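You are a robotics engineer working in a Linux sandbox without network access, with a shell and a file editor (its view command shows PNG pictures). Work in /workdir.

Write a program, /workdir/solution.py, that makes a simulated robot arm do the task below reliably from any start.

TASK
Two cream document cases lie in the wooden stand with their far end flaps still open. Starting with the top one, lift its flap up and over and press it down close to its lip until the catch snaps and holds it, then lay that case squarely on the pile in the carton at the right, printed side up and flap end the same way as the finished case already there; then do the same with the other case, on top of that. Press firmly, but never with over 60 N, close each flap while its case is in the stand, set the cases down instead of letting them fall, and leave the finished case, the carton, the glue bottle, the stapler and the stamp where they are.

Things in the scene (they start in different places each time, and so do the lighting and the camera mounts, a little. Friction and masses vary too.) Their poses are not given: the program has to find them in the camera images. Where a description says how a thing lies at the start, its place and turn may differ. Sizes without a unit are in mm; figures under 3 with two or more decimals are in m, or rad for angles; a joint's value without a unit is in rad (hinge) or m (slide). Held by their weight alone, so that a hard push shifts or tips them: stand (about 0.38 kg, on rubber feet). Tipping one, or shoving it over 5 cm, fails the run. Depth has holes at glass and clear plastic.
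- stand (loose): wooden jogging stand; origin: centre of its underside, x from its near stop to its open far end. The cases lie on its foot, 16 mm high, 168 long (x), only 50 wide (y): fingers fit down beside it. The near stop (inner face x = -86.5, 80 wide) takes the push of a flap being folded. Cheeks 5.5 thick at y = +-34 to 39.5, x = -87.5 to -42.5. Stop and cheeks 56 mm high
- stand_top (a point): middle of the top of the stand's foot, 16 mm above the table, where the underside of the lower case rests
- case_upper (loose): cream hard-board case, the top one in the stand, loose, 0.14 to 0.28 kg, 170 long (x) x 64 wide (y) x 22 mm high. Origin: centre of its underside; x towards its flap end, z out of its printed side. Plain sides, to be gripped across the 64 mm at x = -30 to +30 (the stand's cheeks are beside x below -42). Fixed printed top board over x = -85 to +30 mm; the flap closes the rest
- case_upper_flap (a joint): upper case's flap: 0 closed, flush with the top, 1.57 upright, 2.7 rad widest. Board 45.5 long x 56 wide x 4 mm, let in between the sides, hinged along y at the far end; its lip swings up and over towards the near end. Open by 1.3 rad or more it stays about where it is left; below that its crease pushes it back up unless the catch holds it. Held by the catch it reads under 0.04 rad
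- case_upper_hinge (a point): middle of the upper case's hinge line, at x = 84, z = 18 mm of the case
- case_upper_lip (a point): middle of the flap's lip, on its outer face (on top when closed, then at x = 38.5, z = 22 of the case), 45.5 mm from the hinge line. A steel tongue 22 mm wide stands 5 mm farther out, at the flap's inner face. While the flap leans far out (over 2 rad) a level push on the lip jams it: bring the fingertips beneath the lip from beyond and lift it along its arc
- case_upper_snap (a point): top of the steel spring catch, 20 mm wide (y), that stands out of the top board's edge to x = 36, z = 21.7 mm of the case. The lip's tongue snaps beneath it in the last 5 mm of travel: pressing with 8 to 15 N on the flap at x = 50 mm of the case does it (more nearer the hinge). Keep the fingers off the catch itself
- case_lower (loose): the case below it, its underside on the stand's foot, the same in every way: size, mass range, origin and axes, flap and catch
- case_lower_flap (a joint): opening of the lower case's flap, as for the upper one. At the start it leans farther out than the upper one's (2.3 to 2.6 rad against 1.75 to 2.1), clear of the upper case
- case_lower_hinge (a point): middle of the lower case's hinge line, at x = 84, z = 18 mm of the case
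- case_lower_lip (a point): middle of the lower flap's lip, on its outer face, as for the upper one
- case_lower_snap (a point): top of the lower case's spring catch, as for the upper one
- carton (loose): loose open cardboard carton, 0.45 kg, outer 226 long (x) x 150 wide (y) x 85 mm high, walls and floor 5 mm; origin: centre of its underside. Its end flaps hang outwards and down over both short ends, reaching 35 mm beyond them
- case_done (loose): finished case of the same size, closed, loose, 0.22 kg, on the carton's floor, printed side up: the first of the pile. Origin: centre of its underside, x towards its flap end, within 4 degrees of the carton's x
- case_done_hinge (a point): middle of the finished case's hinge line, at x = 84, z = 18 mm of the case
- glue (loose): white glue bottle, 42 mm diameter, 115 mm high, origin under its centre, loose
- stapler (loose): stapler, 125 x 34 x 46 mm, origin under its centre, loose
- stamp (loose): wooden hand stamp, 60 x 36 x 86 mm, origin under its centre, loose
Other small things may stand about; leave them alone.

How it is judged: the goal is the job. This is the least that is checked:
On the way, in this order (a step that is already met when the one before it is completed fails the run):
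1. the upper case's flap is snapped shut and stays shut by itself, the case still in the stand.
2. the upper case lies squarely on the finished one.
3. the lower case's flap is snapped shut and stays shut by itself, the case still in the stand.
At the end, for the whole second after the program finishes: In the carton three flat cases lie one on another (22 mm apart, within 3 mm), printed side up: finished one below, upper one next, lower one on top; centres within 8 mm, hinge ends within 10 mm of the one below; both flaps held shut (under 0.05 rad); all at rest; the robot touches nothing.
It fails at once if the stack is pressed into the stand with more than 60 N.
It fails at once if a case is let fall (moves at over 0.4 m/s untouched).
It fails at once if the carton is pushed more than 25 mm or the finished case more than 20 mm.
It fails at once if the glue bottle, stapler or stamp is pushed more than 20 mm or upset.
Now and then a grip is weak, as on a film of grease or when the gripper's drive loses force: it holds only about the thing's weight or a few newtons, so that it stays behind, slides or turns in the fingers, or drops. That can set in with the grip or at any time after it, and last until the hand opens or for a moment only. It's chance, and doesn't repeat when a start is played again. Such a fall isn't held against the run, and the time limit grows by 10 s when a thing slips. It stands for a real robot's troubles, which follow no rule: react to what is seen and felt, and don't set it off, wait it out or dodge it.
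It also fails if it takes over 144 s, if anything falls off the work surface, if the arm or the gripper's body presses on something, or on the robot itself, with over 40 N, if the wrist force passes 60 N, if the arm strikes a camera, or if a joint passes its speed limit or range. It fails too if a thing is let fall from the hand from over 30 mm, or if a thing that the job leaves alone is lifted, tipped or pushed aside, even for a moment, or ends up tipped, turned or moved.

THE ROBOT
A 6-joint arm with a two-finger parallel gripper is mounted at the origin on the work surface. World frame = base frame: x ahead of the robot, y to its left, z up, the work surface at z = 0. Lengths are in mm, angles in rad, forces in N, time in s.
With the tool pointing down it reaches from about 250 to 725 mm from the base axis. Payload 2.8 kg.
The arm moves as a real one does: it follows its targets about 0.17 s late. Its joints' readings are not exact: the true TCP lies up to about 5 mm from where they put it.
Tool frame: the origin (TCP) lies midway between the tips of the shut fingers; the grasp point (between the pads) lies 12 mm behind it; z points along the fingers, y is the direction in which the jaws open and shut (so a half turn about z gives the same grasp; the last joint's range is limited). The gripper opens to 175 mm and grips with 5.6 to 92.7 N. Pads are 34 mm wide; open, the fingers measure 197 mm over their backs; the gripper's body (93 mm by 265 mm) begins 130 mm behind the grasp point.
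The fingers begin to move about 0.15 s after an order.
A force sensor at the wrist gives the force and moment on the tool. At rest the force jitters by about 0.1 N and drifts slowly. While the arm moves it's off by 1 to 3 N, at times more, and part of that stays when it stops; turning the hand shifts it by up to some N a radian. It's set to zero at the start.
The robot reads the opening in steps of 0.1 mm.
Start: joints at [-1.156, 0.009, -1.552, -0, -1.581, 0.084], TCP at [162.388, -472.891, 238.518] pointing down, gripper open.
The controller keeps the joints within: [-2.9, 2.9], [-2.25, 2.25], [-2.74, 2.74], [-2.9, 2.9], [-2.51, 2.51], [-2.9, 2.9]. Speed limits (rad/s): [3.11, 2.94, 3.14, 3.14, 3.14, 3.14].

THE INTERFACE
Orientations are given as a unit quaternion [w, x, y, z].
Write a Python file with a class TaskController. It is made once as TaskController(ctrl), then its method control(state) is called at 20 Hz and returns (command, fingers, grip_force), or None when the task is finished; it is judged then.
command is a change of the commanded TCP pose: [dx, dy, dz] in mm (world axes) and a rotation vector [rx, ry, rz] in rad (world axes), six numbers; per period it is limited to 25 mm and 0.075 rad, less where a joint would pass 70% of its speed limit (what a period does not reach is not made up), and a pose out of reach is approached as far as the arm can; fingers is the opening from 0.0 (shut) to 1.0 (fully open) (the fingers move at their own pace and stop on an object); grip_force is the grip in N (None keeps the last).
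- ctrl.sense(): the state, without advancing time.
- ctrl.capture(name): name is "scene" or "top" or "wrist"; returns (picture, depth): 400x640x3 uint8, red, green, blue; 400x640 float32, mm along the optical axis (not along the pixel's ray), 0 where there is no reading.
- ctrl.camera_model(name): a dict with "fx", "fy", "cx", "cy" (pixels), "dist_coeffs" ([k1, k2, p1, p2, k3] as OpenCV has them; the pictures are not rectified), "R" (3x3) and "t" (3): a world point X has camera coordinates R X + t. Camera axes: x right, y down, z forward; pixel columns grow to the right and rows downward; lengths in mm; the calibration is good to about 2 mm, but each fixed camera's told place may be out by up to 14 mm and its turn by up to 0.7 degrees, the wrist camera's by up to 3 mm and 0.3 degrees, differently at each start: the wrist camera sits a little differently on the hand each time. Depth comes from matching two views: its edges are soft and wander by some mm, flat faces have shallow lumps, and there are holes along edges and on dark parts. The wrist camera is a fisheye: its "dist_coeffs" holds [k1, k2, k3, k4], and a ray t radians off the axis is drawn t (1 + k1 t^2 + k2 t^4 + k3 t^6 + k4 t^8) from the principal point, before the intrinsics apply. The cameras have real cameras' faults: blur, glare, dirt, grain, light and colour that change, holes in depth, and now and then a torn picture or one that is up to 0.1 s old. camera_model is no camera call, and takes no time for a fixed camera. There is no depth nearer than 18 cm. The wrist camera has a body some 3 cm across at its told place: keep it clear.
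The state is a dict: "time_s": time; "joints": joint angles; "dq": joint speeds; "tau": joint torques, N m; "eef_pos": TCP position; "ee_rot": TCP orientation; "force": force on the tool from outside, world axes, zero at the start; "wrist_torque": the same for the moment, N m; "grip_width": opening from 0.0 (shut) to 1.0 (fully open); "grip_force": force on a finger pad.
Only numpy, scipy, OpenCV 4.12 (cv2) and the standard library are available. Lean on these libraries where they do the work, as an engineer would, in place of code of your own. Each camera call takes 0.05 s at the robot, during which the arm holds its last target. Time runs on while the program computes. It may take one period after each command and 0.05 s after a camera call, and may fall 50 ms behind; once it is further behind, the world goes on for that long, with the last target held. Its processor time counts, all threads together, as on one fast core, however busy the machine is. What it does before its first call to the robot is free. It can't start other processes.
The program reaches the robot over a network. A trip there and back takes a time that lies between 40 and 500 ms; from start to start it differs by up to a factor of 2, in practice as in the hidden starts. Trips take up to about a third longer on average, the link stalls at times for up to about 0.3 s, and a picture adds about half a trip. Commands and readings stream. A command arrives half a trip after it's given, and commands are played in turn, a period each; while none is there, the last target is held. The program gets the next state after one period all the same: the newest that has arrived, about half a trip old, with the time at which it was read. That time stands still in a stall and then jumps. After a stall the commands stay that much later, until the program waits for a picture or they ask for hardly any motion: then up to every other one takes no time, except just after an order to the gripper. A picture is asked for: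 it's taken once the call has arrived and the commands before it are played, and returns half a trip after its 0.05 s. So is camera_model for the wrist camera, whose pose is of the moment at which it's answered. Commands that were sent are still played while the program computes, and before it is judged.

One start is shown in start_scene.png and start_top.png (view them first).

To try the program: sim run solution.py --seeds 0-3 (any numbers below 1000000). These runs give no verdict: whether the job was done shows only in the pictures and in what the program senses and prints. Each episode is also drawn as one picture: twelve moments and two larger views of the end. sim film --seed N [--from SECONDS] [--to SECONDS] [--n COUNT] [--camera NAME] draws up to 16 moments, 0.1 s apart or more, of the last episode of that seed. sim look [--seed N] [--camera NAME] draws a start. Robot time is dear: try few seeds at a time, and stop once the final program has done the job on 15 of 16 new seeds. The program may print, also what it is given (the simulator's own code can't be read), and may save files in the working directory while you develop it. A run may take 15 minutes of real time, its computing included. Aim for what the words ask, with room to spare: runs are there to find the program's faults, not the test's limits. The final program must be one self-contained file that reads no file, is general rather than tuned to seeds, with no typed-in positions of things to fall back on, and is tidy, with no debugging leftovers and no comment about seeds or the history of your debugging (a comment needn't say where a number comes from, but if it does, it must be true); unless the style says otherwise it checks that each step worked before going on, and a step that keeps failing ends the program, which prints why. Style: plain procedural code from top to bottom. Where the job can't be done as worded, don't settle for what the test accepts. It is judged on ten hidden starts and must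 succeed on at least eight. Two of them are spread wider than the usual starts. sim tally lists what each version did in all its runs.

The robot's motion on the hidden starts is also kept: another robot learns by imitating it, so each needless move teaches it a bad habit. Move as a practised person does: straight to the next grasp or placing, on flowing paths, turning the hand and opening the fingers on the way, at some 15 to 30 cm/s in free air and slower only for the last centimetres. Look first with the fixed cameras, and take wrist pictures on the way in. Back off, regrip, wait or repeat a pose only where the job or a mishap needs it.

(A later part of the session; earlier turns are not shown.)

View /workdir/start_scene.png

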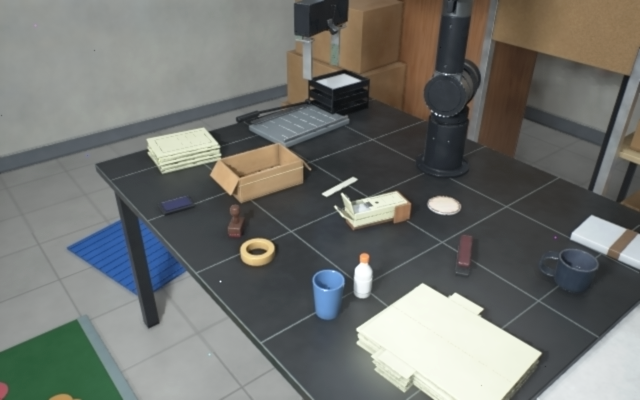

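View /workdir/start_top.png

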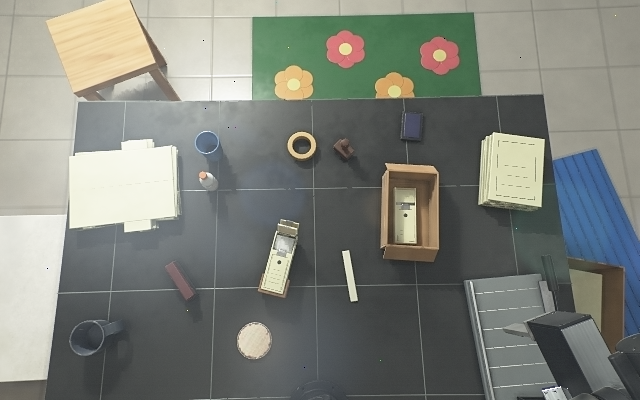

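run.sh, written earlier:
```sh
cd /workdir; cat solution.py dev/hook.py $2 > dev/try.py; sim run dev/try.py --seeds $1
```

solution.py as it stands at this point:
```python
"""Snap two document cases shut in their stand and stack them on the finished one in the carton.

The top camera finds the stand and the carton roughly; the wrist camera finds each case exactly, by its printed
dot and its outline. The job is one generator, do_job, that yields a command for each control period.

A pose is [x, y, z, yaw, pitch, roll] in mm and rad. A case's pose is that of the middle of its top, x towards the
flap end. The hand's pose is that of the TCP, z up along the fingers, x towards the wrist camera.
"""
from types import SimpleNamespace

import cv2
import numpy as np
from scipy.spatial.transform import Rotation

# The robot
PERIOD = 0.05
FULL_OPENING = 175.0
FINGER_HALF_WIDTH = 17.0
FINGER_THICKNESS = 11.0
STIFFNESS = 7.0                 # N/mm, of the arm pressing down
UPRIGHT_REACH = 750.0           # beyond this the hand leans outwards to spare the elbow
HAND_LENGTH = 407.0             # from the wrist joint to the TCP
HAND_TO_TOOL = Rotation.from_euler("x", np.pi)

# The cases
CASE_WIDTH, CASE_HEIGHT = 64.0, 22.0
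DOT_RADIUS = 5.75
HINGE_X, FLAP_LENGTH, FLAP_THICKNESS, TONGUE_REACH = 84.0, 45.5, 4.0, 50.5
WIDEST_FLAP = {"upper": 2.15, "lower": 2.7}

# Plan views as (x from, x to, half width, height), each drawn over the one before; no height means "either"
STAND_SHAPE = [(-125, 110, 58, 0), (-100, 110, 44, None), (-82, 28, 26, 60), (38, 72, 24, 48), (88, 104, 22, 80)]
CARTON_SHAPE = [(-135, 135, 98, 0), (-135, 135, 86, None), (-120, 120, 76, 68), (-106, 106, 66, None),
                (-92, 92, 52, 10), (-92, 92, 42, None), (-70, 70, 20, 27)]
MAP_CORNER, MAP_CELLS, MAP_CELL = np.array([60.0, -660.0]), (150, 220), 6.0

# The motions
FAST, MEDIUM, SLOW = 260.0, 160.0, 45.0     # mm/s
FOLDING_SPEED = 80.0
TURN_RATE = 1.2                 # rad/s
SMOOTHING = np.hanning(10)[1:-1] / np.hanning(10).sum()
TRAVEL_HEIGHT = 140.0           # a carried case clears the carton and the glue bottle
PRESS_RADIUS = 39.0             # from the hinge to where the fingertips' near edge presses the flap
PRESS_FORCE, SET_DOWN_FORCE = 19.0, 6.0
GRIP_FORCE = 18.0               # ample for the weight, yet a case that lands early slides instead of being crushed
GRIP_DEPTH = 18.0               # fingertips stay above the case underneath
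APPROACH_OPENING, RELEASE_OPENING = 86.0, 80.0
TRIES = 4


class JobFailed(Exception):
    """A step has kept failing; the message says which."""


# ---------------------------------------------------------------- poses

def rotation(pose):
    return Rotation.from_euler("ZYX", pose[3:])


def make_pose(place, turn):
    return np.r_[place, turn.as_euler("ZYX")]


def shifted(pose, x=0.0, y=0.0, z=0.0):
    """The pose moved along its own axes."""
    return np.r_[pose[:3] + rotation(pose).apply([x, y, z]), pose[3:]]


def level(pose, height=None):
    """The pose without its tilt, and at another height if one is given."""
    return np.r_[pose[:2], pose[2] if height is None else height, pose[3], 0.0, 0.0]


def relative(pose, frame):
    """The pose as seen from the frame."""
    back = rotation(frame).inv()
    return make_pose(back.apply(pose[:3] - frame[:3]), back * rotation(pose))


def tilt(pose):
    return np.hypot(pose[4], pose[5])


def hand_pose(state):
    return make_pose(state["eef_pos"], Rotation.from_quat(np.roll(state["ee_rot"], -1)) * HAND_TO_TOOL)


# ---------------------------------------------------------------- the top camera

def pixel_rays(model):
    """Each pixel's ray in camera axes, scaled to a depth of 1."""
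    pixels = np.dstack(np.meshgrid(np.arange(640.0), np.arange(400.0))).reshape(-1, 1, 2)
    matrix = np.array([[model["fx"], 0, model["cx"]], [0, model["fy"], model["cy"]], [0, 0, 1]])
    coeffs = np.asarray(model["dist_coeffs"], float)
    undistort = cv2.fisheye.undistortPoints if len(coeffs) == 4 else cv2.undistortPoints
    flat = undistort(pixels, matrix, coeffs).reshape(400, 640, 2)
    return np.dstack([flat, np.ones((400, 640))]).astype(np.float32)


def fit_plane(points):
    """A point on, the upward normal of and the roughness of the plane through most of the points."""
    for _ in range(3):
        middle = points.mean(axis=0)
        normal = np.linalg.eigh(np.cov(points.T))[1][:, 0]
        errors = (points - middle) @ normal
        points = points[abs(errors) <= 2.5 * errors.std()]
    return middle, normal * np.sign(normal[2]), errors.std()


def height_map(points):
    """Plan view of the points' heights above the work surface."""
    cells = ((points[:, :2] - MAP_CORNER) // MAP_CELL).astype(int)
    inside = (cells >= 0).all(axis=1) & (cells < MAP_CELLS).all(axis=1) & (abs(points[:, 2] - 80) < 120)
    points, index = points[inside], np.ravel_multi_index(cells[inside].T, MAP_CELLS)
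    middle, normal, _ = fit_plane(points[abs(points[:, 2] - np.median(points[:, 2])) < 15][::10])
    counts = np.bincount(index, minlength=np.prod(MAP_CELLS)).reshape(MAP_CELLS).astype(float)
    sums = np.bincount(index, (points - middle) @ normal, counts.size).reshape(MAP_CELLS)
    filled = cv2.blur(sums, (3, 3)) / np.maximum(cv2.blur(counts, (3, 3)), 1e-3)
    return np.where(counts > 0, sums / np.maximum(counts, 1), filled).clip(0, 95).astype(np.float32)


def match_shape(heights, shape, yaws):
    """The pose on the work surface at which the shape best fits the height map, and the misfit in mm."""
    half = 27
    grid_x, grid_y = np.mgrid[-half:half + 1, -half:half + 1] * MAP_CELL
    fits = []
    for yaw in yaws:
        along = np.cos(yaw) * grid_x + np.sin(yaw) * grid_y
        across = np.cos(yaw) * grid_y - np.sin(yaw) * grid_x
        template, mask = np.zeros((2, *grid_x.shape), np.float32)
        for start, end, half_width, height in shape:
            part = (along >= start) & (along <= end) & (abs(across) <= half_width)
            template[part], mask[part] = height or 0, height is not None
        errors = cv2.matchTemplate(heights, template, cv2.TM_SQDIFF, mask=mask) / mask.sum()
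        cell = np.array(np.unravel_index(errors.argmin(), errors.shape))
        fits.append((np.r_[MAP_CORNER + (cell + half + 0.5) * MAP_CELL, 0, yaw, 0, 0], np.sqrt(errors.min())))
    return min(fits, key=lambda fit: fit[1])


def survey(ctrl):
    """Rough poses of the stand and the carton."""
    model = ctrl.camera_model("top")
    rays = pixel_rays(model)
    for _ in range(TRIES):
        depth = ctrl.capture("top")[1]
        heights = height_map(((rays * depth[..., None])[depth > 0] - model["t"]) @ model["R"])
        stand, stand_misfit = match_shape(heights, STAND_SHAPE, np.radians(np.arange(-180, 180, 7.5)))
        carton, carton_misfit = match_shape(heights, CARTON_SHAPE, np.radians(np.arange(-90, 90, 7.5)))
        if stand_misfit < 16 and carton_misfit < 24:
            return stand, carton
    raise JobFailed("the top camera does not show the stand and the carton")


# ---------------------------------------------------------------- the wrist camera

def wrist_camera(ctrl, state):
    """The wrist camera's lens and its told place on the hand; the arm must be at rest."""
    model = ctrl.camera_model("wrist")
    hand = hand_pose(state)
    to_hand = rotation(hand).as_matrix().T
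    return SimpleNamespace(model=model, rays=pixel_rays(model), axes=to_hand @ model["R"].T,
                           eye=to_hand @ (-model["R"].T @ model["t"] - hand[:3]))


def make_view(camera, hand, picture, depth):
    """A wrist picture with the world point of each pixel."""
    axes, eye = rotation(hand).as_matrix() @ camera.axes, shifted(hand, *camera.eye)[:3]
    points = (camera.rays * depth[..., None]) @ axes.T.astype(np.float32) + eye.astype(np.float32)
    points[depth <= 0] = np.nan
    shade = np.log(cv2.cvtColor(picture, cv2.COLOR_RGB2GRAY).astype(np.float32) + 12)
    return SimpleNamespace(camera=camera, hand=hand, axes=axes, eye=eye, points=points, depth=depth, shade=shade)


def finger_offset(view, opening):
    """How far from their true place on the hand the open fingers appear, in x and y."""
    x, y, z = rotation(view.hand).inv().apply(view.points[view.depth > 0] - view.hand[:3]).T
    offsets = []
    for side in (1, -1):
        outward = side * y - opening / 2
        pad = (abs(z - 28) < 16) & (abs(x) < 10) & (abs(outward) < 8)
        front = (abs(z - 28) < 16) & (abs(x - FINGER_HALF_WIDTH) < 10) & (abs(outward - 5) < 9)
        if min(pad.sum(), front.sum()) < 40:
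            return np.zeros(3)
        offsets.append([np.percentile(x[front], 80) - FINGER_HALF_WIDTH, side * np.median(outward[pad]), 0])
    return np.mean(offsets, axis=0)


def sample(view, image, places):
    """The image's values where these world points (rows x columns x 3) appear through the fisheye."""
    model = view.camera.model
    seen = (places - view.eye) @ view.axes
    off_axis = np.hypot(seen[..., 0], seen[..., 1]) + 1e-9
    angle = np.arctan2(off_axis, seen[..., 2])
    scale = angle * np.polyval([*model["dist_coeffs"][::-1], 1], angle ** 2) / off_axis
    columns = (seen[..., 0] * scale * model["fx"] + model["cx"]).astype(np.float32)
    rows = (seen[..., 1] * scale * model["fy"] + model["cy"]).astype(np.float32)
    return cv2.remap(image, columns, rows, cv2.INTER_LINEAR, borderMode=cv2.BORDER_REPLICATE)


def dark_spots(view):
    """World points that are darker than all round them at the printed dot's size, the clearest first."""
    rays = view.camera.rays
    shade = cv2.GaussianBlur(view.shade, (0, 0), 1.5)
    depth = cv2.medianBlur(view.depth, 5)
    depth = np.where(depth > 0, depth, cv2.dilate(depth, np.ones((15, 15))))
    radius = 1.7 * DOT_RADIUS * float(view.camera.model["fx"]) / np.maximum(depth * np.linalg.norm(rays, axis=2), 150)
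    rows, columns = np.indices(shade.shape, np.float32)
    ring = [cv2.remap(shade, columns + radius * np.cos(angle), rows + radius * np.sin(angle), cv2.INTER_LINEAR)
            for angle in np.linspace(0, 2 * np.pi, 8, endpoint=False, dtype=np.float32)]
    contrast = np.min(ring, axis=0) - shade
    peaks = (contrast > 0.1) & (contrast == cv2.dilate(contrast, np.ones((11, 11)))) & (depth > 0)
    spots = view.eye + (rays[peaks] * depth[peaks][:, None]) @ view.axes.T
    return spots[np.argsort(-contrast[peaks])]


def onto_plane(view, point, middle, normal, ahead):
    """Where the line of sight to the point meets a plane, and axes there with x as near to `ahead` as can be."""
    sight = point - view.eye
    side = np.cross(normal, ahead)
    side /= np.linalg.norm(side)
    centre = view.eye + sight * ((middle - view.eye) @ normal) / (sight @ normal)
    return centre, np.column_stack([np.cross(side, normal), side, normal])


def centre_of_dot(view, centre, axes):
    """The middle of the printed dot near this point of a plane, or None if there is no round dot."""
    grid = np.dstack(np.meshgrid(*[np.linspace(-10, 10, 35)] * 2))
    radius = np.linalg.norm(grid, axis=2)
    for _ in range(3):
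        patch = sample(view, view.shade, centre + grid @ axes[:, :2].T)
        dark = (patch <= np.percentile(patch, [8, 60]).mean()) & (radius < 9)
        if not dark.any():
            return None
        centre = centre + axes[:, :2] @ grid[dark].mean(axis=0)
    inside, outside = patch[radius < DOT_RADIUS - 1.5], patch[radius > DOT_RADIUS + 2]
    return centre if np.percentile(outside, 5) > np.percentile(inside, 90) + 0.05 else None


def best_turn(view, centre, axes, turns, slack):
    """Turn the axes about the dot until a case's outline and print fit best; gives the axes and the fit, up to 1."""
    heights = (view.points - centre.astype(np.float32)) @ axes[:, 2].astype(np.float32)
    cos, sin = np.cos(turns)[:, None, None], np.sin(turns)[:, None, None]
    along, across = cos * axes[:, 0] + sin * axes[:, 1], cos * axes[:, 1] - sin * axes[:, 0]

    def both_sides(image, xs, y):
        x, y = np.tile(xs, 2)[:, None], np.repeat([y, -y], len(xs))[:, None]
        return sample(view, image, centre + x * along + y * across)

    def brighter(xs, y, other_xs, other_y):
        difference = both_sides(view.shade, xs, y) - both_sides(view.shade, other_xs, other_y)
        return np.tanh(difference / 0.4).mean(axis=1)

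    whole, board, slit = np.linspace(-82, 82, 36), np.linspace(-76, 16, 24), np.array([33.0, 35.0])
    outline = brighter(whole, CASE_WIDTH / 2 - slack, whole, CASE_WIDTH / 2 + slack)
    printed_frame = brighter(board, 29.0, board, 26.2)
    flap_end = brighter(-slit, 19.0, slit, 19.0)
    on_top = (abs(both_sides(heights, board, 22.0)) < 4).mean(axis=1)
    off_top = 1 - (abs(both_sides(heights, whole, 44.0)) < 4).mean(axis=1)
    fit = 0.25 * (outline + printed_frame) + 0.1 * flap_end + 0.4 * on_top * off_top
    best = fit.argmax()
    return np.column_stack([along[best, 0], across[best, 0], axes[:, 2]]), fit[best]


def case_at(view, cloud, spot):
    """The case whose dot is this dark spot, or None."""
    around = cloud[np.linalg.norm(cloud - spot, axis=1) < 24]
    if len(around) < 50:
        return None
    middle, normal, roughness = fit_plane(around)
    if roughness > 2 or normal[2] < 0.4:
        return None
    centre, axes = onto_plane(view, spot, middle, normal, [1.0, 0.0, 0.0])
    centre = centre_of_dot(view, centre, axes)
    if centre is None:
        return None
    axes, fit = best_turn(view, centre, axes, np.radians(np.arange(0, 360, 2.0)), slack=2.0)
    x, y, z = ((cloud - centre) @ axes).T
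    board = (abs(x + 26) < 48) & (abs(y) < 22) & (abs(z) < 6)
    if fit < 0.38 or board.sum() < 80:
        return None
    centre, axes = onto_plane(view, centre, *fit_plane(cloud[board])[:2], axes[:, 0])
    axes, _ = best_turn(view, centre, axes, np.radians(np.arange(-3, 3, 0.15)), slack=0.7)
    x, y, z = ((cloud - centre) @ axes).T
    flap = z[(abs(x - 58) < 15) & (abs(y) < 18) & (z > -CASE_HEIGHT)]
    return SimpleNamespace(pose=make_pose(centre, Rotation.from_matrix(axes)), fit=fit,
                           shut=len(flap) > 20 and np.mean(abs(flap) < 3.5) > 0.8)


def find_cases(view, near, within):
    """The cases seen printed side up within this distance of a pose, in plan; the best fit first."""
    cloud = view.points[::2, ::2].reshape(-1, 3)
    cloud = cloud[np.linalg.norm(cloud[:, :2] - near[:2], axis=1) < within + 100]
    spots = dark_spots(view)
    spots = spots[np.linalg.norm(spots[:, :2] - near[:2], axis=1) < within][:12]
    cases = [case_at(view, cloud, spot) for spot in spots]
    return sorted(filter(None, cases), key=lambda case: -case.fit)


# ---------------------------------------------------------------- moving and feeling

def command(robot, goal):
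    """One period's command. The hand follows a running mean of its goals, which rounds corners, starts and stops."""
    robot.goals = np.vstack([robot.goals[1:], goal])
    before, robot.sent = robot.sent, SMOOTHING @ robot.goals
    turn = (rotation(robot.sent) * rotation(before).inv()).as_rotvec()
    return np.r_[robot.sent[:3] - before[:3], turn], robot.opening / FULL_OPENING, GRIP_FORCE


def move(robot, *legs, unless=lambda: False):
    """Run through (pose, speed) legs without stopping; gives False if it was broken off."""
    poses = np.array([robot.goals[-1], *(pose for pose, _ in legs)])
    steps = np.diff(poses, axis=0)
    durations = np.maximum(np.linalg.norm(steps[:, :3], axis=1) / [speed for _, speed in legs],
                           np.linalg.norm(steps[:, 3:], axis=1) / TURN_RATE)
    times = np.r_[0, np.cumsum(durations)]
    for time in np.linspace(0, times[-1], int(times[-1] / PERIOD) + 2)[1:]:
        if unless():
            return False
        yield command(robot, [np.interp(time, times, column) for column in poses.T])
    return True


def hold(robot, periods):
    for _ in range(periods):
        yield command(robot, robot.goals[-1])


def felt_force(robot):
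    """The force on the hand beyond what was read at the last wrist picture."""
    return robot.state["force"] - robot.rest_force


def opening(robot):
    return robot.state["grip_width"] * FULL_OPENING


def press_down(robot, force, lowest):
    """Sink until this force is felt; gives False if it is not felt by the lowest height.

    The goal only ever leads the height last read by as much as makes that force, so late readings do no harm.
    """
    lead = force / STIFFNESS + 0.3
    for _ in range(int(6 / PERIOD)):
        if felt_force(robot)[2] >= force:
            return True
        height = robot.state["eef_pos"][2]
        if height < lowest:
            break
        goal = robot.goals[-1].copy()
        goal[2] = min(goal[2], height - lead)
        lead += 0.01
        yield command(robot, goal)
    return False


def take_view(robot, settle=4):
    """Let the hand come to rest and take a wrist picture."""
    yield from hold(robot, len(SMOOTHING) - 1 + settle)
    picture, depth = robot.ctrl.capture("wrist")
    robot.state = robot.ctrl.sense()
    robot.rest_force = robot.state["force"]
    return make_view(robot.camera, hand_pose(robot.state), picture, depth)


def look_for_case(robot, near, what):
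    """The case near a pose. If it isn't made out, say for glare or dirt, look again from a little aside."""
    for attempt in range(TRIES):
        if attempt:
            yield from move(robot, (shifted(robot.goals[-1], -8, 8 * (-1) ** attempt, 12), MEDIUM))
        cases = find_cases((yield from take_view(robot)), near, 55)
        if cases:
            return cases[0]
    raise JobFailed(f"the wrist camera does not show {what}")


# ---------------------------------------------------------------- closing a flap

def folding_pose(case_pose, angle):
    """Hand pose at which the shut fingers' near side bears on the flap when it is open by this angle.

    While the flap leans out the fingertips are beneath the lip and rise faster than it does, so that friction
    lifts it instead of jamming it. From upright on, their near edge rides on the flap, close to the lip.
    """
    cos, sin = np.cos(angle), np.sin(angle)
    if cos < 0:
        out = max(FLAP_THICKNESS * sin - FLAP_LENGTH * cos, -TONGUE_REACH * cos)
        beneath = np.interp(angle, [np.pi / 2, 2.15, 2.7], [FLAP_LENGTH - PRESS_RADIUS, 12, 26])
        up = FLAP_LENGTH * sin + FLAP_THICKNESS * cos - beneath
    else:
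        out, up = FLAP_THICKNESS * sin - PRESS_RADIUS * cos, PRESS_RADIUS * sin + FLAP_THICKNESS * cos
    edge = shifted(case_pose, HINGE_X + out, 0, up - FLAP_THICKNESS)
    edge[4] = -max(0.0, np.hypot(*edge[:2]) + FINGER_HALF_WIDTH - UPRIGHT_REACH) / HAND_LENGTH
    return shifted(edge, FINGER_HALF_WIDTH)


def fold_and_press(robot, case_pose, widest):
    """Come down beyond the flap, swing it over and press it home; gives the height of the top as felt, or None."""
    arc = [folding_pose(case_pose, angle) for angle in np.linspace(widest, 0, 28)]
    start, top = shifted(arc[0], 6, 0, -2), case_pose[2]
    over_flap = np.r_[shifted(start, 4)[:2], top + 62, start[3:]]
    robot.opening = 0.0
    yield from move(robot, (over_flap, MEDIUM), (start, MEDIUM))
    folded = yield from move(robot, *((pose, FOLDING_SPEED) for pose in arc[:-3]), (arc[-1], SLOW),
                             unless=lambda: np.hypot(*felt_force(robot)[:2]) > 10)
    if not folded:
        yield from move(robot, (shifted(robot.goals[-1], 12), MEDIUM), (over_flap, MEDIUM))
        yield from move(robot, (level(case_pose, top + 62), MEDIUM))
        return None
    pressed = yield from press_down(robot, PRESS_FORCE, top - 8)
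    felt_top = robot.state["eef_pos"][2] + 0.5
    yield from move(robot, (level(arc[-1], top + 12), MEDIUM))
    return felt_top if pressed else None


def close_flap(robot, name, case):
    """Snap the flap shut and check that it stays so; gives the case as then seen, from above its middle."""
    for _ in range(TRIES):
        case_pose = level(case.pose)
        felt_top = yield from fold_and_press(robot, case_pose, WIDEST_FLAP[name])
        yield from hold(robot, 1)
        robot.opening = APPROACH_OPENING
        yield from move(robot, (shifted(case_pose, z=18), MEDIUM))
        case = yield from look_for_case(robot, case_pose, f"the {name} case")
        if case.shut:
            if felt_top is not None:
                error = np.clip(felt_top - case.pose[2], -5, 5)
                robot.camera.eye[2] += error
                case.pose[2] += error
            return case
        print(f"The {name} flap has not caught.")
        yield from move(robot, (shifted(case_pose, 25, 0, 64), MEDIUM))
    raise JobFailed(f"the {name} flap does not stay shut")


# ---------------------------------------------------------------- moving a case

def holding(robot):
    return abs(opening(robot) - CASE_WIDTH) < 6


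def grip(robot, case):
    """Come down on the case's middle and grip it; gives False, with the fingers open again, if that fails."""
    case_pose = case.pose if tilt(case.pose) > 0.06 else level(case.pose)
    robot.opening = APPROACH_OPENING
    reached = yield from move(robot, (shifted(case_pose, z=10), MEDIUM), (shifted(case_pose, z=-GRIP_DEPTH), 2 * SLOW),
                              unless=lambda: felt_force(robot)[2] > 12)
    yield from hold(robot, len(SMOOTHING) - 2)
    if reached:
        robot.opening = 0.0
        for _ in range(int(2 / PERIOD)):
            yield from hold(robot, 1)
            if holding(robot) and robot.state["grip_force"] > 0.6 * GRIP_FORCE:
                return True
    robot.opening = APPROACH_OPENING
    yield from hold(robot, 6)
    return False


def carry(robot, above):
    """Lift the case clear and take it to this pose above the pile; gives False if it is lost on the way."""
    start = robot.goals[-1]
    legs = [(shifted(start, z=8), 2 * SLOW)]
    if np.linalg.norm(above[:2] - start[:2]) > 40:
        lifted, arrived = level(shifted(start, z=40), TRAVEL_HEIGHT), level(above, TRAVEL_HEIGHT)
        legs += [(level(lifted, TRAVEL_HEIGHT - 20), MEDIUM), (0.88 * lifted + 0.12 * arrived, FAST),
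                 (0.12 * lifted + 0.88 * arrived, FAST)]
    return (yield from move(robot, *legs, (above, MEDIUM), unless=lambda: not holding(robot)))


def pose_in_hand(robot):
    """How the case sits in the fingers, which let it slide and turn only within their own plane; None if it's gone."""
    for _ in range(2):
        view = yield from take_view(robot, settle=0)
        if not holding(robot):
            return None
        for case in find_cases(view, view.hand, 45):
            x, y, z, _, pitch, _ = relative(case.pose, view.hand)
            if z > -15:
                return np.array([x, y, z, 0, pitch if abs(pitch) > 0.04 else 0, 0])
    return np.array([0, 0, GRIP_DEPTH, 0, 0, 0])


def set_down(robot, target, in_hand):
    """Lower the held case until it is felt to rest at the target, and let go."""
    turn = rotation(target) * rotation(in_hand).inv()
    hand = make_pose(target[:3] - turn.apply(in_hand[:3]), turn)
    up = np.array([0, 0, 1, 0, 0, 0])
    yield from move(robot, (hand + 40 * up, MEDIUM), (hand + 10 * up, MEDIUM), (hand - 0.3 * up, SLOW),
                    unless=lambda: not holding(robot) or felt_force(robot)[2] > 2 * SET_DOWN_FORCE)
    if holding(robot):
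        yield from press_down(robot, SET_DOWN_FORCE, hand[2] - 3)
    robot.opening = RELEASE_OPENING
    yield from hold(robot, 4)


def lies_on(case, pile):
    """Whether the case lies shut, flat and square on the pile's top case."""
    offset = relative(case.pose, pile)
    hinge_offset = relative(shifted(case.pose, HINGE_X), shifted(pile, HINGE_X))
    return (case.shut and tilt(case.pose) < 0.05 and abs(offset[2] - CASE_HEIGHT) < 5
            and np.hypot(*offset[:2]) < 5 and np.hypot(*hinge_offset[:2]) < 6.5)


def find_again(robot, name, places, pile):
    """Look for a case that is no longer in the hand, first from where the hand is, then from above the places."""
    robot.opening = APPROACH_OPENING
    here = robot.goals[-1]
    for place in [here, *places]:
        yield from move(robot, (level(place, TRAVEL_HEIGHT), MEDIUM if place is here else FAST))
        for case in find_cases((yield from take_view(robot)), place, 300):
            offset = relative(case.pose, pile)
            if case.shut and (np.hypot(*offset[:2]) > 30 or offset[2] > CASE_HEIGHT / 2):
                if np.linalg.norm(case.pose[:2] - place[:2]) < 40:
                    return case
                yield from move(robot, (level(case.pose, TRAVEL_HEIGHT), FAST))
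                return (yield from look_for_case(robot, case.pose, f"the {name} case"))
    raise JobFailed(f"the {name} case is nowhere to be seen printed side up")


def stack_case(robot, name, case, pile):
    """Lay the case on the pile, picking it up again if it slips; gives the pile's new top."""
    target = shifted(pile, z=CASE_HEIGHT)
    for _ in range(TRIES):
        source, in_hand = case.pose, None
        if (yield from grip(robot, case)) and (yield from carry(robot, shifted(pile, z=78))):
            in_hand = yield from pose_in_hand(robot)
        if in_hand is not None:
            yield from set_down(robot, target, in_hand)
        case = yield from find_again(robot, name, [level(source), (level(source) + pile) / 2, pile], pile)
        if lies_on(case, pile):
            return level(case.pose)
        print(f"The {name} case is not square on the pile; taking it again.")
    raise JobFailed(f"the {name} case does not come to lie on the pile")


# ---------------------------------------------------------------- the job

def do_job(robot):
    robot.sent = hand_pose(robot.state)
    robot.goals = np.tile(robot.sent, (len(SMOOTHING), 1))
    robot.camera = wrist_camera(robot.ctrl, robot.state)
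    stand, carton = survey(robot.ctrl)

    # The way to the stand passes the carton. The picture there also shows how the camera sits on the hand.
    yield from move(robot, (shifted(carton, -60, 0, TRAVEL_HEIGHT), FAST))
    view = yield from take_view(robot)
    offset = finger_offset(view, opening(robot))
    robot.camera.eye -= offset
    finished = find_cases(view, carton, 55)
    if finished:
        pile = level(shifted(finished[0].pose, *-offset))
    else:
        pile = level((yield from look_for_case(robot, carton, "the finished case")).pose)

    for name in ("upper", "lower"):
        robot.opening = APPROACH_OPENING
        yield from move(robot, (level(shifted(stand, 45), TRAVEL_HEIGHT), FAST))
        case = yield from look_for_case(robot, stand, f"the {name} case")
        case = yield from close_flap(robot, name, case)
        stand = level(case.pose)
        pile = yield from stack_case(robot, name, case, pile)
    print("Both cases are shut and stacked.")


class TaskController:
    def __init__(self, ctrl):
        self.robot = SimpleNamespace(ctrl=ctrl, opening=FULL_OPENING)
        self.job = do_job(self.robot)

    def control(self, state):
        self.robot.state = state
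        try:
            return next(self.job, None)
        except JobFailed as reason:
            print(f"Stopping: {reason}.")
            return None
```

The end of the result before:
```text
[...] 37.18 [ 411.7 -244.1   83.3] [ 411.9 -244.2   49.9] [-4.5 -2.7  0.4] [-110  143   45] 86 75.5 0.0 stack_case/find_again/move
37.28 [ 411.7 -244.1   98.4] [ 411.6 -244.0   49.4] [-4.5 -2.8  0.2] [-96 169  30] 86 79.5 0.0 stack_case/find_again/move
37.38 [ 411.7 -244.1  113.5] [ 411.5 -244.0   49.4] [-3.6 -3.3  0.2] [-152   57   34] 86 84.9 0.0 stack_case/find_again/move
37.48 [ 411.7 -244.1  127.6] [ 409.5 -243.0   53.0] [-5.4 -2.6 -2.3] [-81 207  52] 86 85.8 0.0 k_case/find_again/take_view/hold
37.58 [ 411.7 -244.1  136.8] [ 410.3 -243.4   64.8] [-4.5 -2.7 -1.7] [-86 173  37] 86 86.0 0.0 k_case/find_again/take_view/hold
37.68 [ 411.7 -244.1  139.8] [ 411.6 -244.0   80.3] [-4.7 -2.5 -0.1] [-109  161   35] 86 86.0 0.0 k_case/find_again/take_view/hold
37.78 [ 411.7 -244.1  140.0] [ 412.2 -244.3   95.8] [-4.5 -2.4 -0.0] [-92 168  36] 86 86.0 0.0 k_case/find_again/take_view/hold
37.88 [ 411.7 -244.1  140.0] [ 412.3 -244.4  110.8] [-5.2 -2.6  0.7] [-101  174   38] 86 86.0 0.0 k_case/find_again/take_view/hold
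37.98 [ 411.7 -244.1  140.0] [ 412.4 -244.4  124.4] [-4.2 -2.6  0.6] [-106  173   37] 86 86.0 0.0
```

```bash
cd /workdir; python - <<'E'
s=open('solution.py').read()
def rep(a,b,n=1):
    global s
    assert s.count(a)>=1,a
    s=s.replace(a,b)
rep("APPROACH_OPENING, RELEASE_OPENING = 86.0, 80.0\n","CLEAR_OPENING = 81.0            # clear of a case, and still clear of the carton's walls\n")
rep("APPROACH_OPENING","CLEAR_OPENING");rep("RELEASE_OPENING","CLEAR_OPENING")
rep("PRESS_FORCE, SET_DOWN_FORCE = 19.0, 6.0","PRESS_FORCE, SET_DOWN_FORCE = 18.0, 4.0")
rep("""    return SimpleNamespace(camera=camera, hand=hand, axes=axes, eye=eye, points=points, depth=depth, shade=shade)
""","""    return SimpleNamespace(camera=camera, hand=hand, picture=picture, depth=depth, axes=axes, eye=eye,
                           points=points, shade=shade)
""")
rep("""    lead = force / STIFFNESS + 0.3
""","""    yield from hold(robot, len(SMOOTHING) - 1)
    lead = force / STIFFNESS + 0.9
""")
rep("""    folded = yield from move(robot, *((pose, FOLDING_SPEED) for pose in arc[:-3]), (arc[-1], SLOW),
""","""    home = shifted(arc[-1], z=-3)
    folded = yield from move(robot, *((pose, FOLDING_SPEED) for pose in arc[:-2]), (home, SLOW),
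""")
rep("""            if felt_top is not None:
                error = np.clip(felt_top - case.pose[2], -5, 5)
                robot.camera.eye[2] += error
                case.pose[2] += error
""","""            if felt_top is not None:
                case.pose[2] = felt_top
""")
rep("(hand - 0.3 * up, SLOW)","(hand - 1.8 * up, SLOW)")
rep("felt_force(robot)[2] > 2 * SET_DOWN_FORCE","felt_force(robot)[2] > 12")
rep("""    offset = finger_offset(view, opening(robot))
    robot.camera.eye -= offset
    finished = find_cases(view, carton, 55)
    if finished:
        pile = level(shifted(finished[0].pose, *-offset))
    else:
        pile = level((yield from look_for_case(robot, carton, "the finished case")).pose)
""","""    robot.camera.eye -= finger_offset(view, opening(robot))
    seen = find_cases(make_view(robot.camera, view.hand, view.picture, view.depth), carton, 55)
    finished = seen[0] if seen else (yield from look_for_case(robot, carton, "the finished case"))
    pile = level(finished.pose)
""")
open('solution.py','w').write(s)
E
sh dev/run.sh 2-7 | grep -v drawn
```

```text
seed 2: ran (37.83 s, 0.53 s of it while the program computed)
  peaks (forces smoothed over 0.04 s; joint_speed as a share of its limit): {'wrist_N': 23.47, 'joint_speed': 0.27}
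  printed:
    name 044
    shape [459.0 189.0   0.0] 4.4
    shape [ 501.0 -189.0   22.5] 12.8
    fingers [-2.3 -0.4  0.0]
    3.5 v1 [ 482.1 -193.5   24.2   23.5    0.2    0.4] 0.76 shut; rel [  41.7    3.7 -116.5    1.2    0.3    0.4]
    6.2 v2 [442.1 184.0  58.7   0.9   0.4  -0.0] 0.63 open; rel [-62.3  -4.6 -81.8   1.0   0.5  -0.1]
      press True z 56.8 goal 53.1 [-4.0 -0.7 18.6] 1.54s
    11.6 v3 [439.8 182.7  57.6   0.4   0.4  -0.2] 0.80 shut; rel [ -2.6  -0.9 -19.0  -0.4   0.4  -0.2]
    16.1 v4 [ 482.6 -191.9  121.6   23.3    0.5   -0.2] 0.59 shut; rel [ 1.0  0.1 17.9 -0.2  0.5 -0.1]
      press True z 28.7 goal 26.5 [-2.4  0.9 17.0] 0.70s
    19.6 v5 [ 482.7 -193.9   46.9   23.4    0.2    0.2] 0.77 shut; rel [  1.6  -0.7 -93.0  -0.2   0.2   0.2]
      placed [ 0.3 -0.6 22.6 -0.1  0.2  0.2]
    22.2 v6 [440.6 184.1  35.6   1.0   0.4   0.3] 0.74 open; rel [ -44.2    2.0 -105.0    0.6    0.4    0.2]
      press True z 34.9 goal 31.3 [-3.4 -1.5 18.1] 1.45s
    28.4 v7 [438.3 182.4  35.5   0.2   0.5  -0.1] 0.75 shut; rel [ -2.6  -1.4 -18.0  -0.7   0.5  -0.1]
    32.9 v8 [ 483.2 -192.7  144.1   23.3    0.4   -0.2] 0.59 shut; rel [ 1.2  0.2 17.9 -0.0  0.4 -0.2]
      press True z 50.7 goal 49.1 [-1.3  0.9 11.1] 0.75s
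    36.3 v9 [ 483.1 -194.3   68.9   23.5    0.2    0.1] 0.76 shut; rel [  1.6  -0.5 -70.8   0.1   0.2   0.1]
      placed [ 0.2 -0.5 22.0  0.1  0.2  0.1]
    Both cases are shut and stacked.
seed 3: ran (38.93 s, 0.61 s of it while the program computed)
  peaks (forces smoothed over 0.04 s; joint_speed as a share of its limit): {'wrist_N': 27.68, 'joint_speed': 0.25}
  printed:
    name 815
    shape [435.0  51.0   0.0] 4.4
    shape [ 567.0 -321.0   15.0] 12.8
    fingers [-1.0  0.1  0.0]
    3.6 v1 [ 573.3 -304.8   24.5   17.0    0.3    0.2] 0.81 shut; rel [  70.9   14.6 -116.5    2.0    0.4    0.2]
    6.4 v2 [429.1  61.5  58.9  -4.0   0.5   0.1] 0.71 open; rel [-51.0  11.2 -81.2  -3.9   0.6   0.1]
      press True z 57.0 goal 53.3 [-3.6  0.6 18.7] 1.66s
    12.0 v3 [427.9  60.5  58.5  -4.2   0.7   0.2] 0.76 shut; rel [ -1.4  -0.8 -18.4  -0.2   0.7   0.2]
    16.7 v4 [ 574.2 -303.5  122.6   16.3    0.6    0.1] 0.62 shut; rel [ 1.4  0.3 18.8 -0.6  0.6  0.1]
      press True z 28.2 goal 25.9 [-0.7  0.5 14.5] 0.76s
    20.2 v5 [ 573.4 -304.9   46.9   16.9    0.3    0.6] 0.81 shut; rel [  1.8  -0.0 -92.8  -0.1   0.3   0.6]
      placed [ 0.1 -0.2 22.5 -0.0  0.3  0.6]
    22.9 v6 [427.7  62.5  36.4  -3.7   0.4   0.5] 0.74 open; rel [ -45.5    2.7 -104.3    0.6    0.4    0.5]
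      press True z 35.0 goal 31.4 [-3.7 -0.4 19.0] 1.51s
    29.2 v7 [426.6  60.5  36.5  -3.2   0.6   0.1] 0.72 shut; rel [ -1.2  -1.8 -17.8   0.5   0.6   0.2]
    33.9 v8 [ 574.1 -303.8  144.9   15.7    0.4    0.3] 0.58 shut; rel [ 1.2  0.3 18.8 -1.2  0.4  0.3]
      press True z 50.1 goal 48.3 [-1.1  0.6 10.7] 0.79s
    37.4 v9 [ 573.4 -305.0   69.0   17.0    0.4    0.6] 0.77 shut; rel [  1.4   0.0 -70.7   0.0   0.4   0.5]
      placed [ 0.0 -0.1 22.1  0.0  0.4  0.6]
    Both cases are shut and stacked.
seed 4: ran (36.31 s, 0.51 s of it while the program computed)
  peaks (forces smoothed over 0.04 s; joint_speed as a share of its limit): {'wrist_N': 43.9, 'joint_speed': 0.33}
  printed:
    name 843
    shape [573.0  -3.0 -22.5] 5.1
    shape [ 537.0 -237.0    7.5] 13.9
    fingers [-0.1  0.3  0.0]
    4.0 v1 [ 538.7 -227.3   20.3   11.7    0.3    0.9] 0.78 shut; rel [  63.4   10.1 -120.4    4.3    0.3    1.0]
    6.3 v2 [580.7  -5.8  55.1 -19.4   0.6  -0.2] 0.72 open; rel [-37.3   0.7 -85.5   3.1   0.7  -0.2]
      press True z 56.3 goal 52.1 [-3.3  0.6 22.4] 0.79s
    11.2 v3 [578.7  -5.0  54.0 -18.0   0.3  -0.2] 0.72 shut; rel [ -2.3   0.9 -19.0   1.4   0.3  -0.1]
    15.4 v4 [ 539.8 -226.6  115.5   10.7    0.4   -0.3] 0.57 shut; rel [ 0.6 -0.1 15.1 -1.0  0.5 -0.3]
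      press True z 28.2 goal 25.3 [-1.8  0.7 17.0] 0.81s
    19.1 v5 [ 539.3 -227.6   43.3   11.1    0.3    0.3] 0.81 shut; [581.0  -4.1  33.2 -18.5   0.4  -0.2] 0.73 open; rel [  1.3  -0.5 -96.5  -0.6   0.3   0.2]
      placed [ 0.5 -0.4 23.0 -0.6  0.3  0.3]
    21.4 v6 [578.3  -3.8  31.0 -19.1   0.7  -0.4] 0.69 open; rel [ -46.0    1.5 -109.7   -1.0    0.7   -0.5]
      press True z 34.4 goal 28.0 [-1.8 -0.6 26.0] 0.69s
    27.0 v7 [575.4  -4.5  31.6 -18.3   0.4  -0.1] 0.70 shut; rel [ -2.5  -1.2 -17.3   0.8   0.4  -0.1]
    31.1 v8 [ 541.1 -226.9  138.6   10.2    0.3   -0.2] 0.58 shut; rel [ 1.7 -0.1 15.1 -0.8  0.4 -0.2]
      press True z 50.3 goal 48.5 [-1.3  0.8  8.9] 0.84s
    34.7 v9 [ 539.5 -227.8   65.5   10.0    0.3   -0.1] 0.79 shut; rel [  2.1  -0.4 -74.4  -1.0   0.3  -0.1]
      placed [ 0.2 -0.3 22.1 -1.0  0.3 -0.1]
    Both cases are shut and stacked.
seed 5: ran (40.15 s, 0.57 s of it while the program computed)
  peaks (forces smoothed over 0.04 s; joint_speed as a share of its limit): {'wrist_N': 23.72, 'joint_speed': 0.21}
  printed:
    name 569
    shape [495.0 243.0   0.0] 4.4
    shape [ 411.0 -165.0   -7.5] 13.3
    fingers [ 2.0 -0.5  0.0]
    3.6 v1 [ 415.3 -167.6   24.4  -10.6    0.4    0.1] 0.80 shut; rel [  64.6   -1.1 -116.4   -3.0    0.5    0.1]
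    6.5 v2 [489.5 246.6  60.2   3.0   0.4  -0.1] 0.62 open; rel [-50.5   3.9 -80.3   3.1   0.5  -0.1]
      press True z 56.5 goal 52.7 [-3.2 -1.6 19.1] 2.05s
    12.6 v3 [488.5 245.9  57.7   3.6   0.4  -0.1] 0.71 shut; rel [ -1.1  -0.3 -20.3   0.6   0.4  -0.0]
    17.2 v4 [ 416.0 -166.9  122.0  -10.6    0.4   -0.2] 0.54 shut; rel [ 0.5  0.1 18.3 -0.1  0.4 -0.2]
      press True z 28.8 goal 26.3 [-4.8  1.0 18.8] 0.71s
    20.8 v5 [ 416.3 -167.9   48.2  -10.8    0.3    0.0] 0.78 shut; rel [  1.8   0.1 -91.6  -0.2   0.3   0.0]
      placed [ 1.1 -0.1 23.8 -0.2  0.3  0.0]
    23.6 v6 [488.2 246.4  36.7   4.4   0.3  -0.3] 0.70 open; rel [ -45.4    1.1 -104.2    0.9    0.4   -0.3]
      press True z 34.6 goal 30.9 [-3.1 -0.6 18.3] 1.64s
    30.1 v7 [487.0 244.6  35.8   3.3   0.3  -0.3] 0.61 shut; rel [ -1.4  -1.2 -18.7  -1.1   0.3  -0.2]
    34.8 v8 [ 416.8 -167.1  145.3   -9.7    0.4   -0.2] 0.53 shut; rel [ 0.8  0.2 18.2  1.1  0.4 -0.2]
      press True z 50.9 goal 49.3 [-0.6  0.2  4.5] 1.10s
    38.6 v9 [ 416.6 -168.0   70.0  -11.0    0.4    0.2] 0.77 shut; rel [  1.4   0.2 -69.8  -0.1   0.4   0.2]
      placed [ 0.3 -0.0 21.8 -0.1  0.4  0.2]
    Both cases are shut and stacked.
seed 6: ran (38.56 s, 0.55 s of it while the program computed)
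  peaks (forces smoothed over 0.04 s; joint_speed as a share of its limit): {'wrist_N': 29.17, 'joint_speed': 0.19}
  printed:
    name 736
    shape [477.0 -45.0 -15.0] 3.8
    shape [ 465.0 -195.0  -15.0] 12.8
    fingers [-1.0 -0.1  0.0]
    4.0 v1 [ 472.9 -189.3   25.7  -18.3    0.5    0.2] 0.78 shut; rel [  66.2    8.3 -114.8   -3.2    0.5    0.2]
    6.0 v2 [476.2 -36.3  60.7 -14.6   0.6   0.2] 0.74 open; rel [-48.5   8.6 -79.8   0.5   0.8   0.2]
      press True z 56.8 goal 53.0 [-3.4  0.6 19.5] 2.54s
    12.7 v3 [473.5 -36.6  59.8 -14.3   0.5  -0.0] 0.78 shut; rel [ -2.7  -0.7 -18.9   0.3   0.6   0.0]
    16.6 v4 [ 474.4 -189.3  125.1  -19.6    0.5   -0.1] 0.60 shut; rel [ 1.2 -0.3 20.1 -1.3  0.6 -0.1]
      press True z 28.5 goal 25.8 [-1.5 -0.1 22.1] 0.94s
    20.6 v5 [ 473.6 -189.5   49.0  -18.1    0.6    0.4] 0.80 shut; [476.8 -35.6  39.3 -14.8   0.1  -0.3] 0.57 open; rel [  2.2  -0.1 -90.8   0.2   0.6   0.4]
      placed [ 0.8  0.1 23.3  0.2  0.6  0.4]
    22.5 v6 [475.1 -35.9  37.7 -14.6   0.5   0.2] 0.78 open; rel [ -43.7    1.7 -102.7   -0.2    0.5    0.1]
      press True z 34.9 goal 31.2 [-1.6  0.5 19.4] 1.81s
    29.3 v7 [471.8 -36.2  37.8 -14.1   0.5   0.0] 0.77 shut; rel [ -3.3  -0.9 -17.8   0.5   0.5   0.1]
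    33.3 v8 [ 474.4 -189.2  148.1  -18.0    0.5    0.3] 0.57 shut; rel [ 1.1 -0.3 20.1  0.1  0.5  0.3]
      press True z 50.6 goal 49.1 [-1.3  0.8  7.4] 0.89s
    37.0 v9 [ 474.0 -189.7   71.0  -18.3    0.6    0.1] 0.80 shut; rel [  1.8  -0.2 -68.9  -0.2   0.6   0.1]
      placed [ 0.5 -0.1 22.0 -0.2  0.6  0.1]
    Both cases are shut and stacked.
seed 7: ran (44.2 s, 0.42 s of it while the program computed)
  peaks (forces smoothed over 0.04 s; joint_speed as a share of its limit): {'wrist_N': 26.72, 'joint_speed': 0.25}
  printed:
    name 971
    shape [501.0 243.0   0.0] 4.5
    shape [ 471.0 -183.0   22.5] 13.6
    fingers [-1.3  1.0  0.0]
    3.8 v1 [ 469.7 -163.3   22.4   17.0    0.5   -0.1] 0.83 shut; rel [  67.0   19.4 -118.3   -5.4    0.5   -0.0]
    6.9 v2 [499.6 244.8  57.4  -4.2   0.8  -0.6] 0.73 open; rel [-46.8   2.2 -83.3  -4.1   0.8  -0.7]
      press True z 56.5 goal 52.4 [-3.4 -1.0 18.0] 3.61s
    14.6 v3 [497.5 244.1  56.5  -3.3   0.7  -0.3] 0.76 shut; rel [ -2.1  -0.4 -18.8   0.9   0.7  -0.2]
    19.5 v4 [ 470.6 -162.7  119.5   16.4    0.6   -0.5] 0.63 shut; rel [ 0.7  0.0 17.6 -0.6  0.6 -0.4]
      press True z 28.5 goal 25.0 [-1.0  0.7 19.9] 0.75s
    23.2 v5 [ 470.4 -163.9   45.8   16.9    0.4    0.1] 0.81 shut; rel [  1.4  -0.8 -94.0  -0.2   0.4   0.1]
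      placed [ 0.4 -0.8 23.5 -0.2  0.4  0.1]
    26.0 v6 [497.2 245.7  34.2  -3.3   0.7  -0.4] 0.74 open; rel [ -45.6    2.0 -106.6    0.1    0.7   -0.5]
      press True z 34.6 goal 30.6 [-2.8 -2.7 18.8] 3.27s
    34.1 v7 [495.7 243.5  34.5  -3.4   0.7  -0.3] 0.73 shut; rel [ -1.5  -1.8 -17.6  -0.1   0.7  -0.2]
    39.0 v8 [ 471.0 -163.0  142.4   16.1    0.6   -0.2] 0.61 shut; rel [ 0.9  0.0 17.4 -0.8  0.6 -0.2]
      press True z 50.8 goal 48.6 [-1.2  0.3  9.3] 0.80s
    42.6 v9 [ 470.6 -164.3   67.9   17.0    0.5    0.3] 0.80 shut; rel [  1.2  -0.5 -71.9   0.0   0.5   0.3]
      placed [ 0.1 -0.5 22.1  0.1  0.5  0.3]
    Both cases are shut and stacked.
6 run
```

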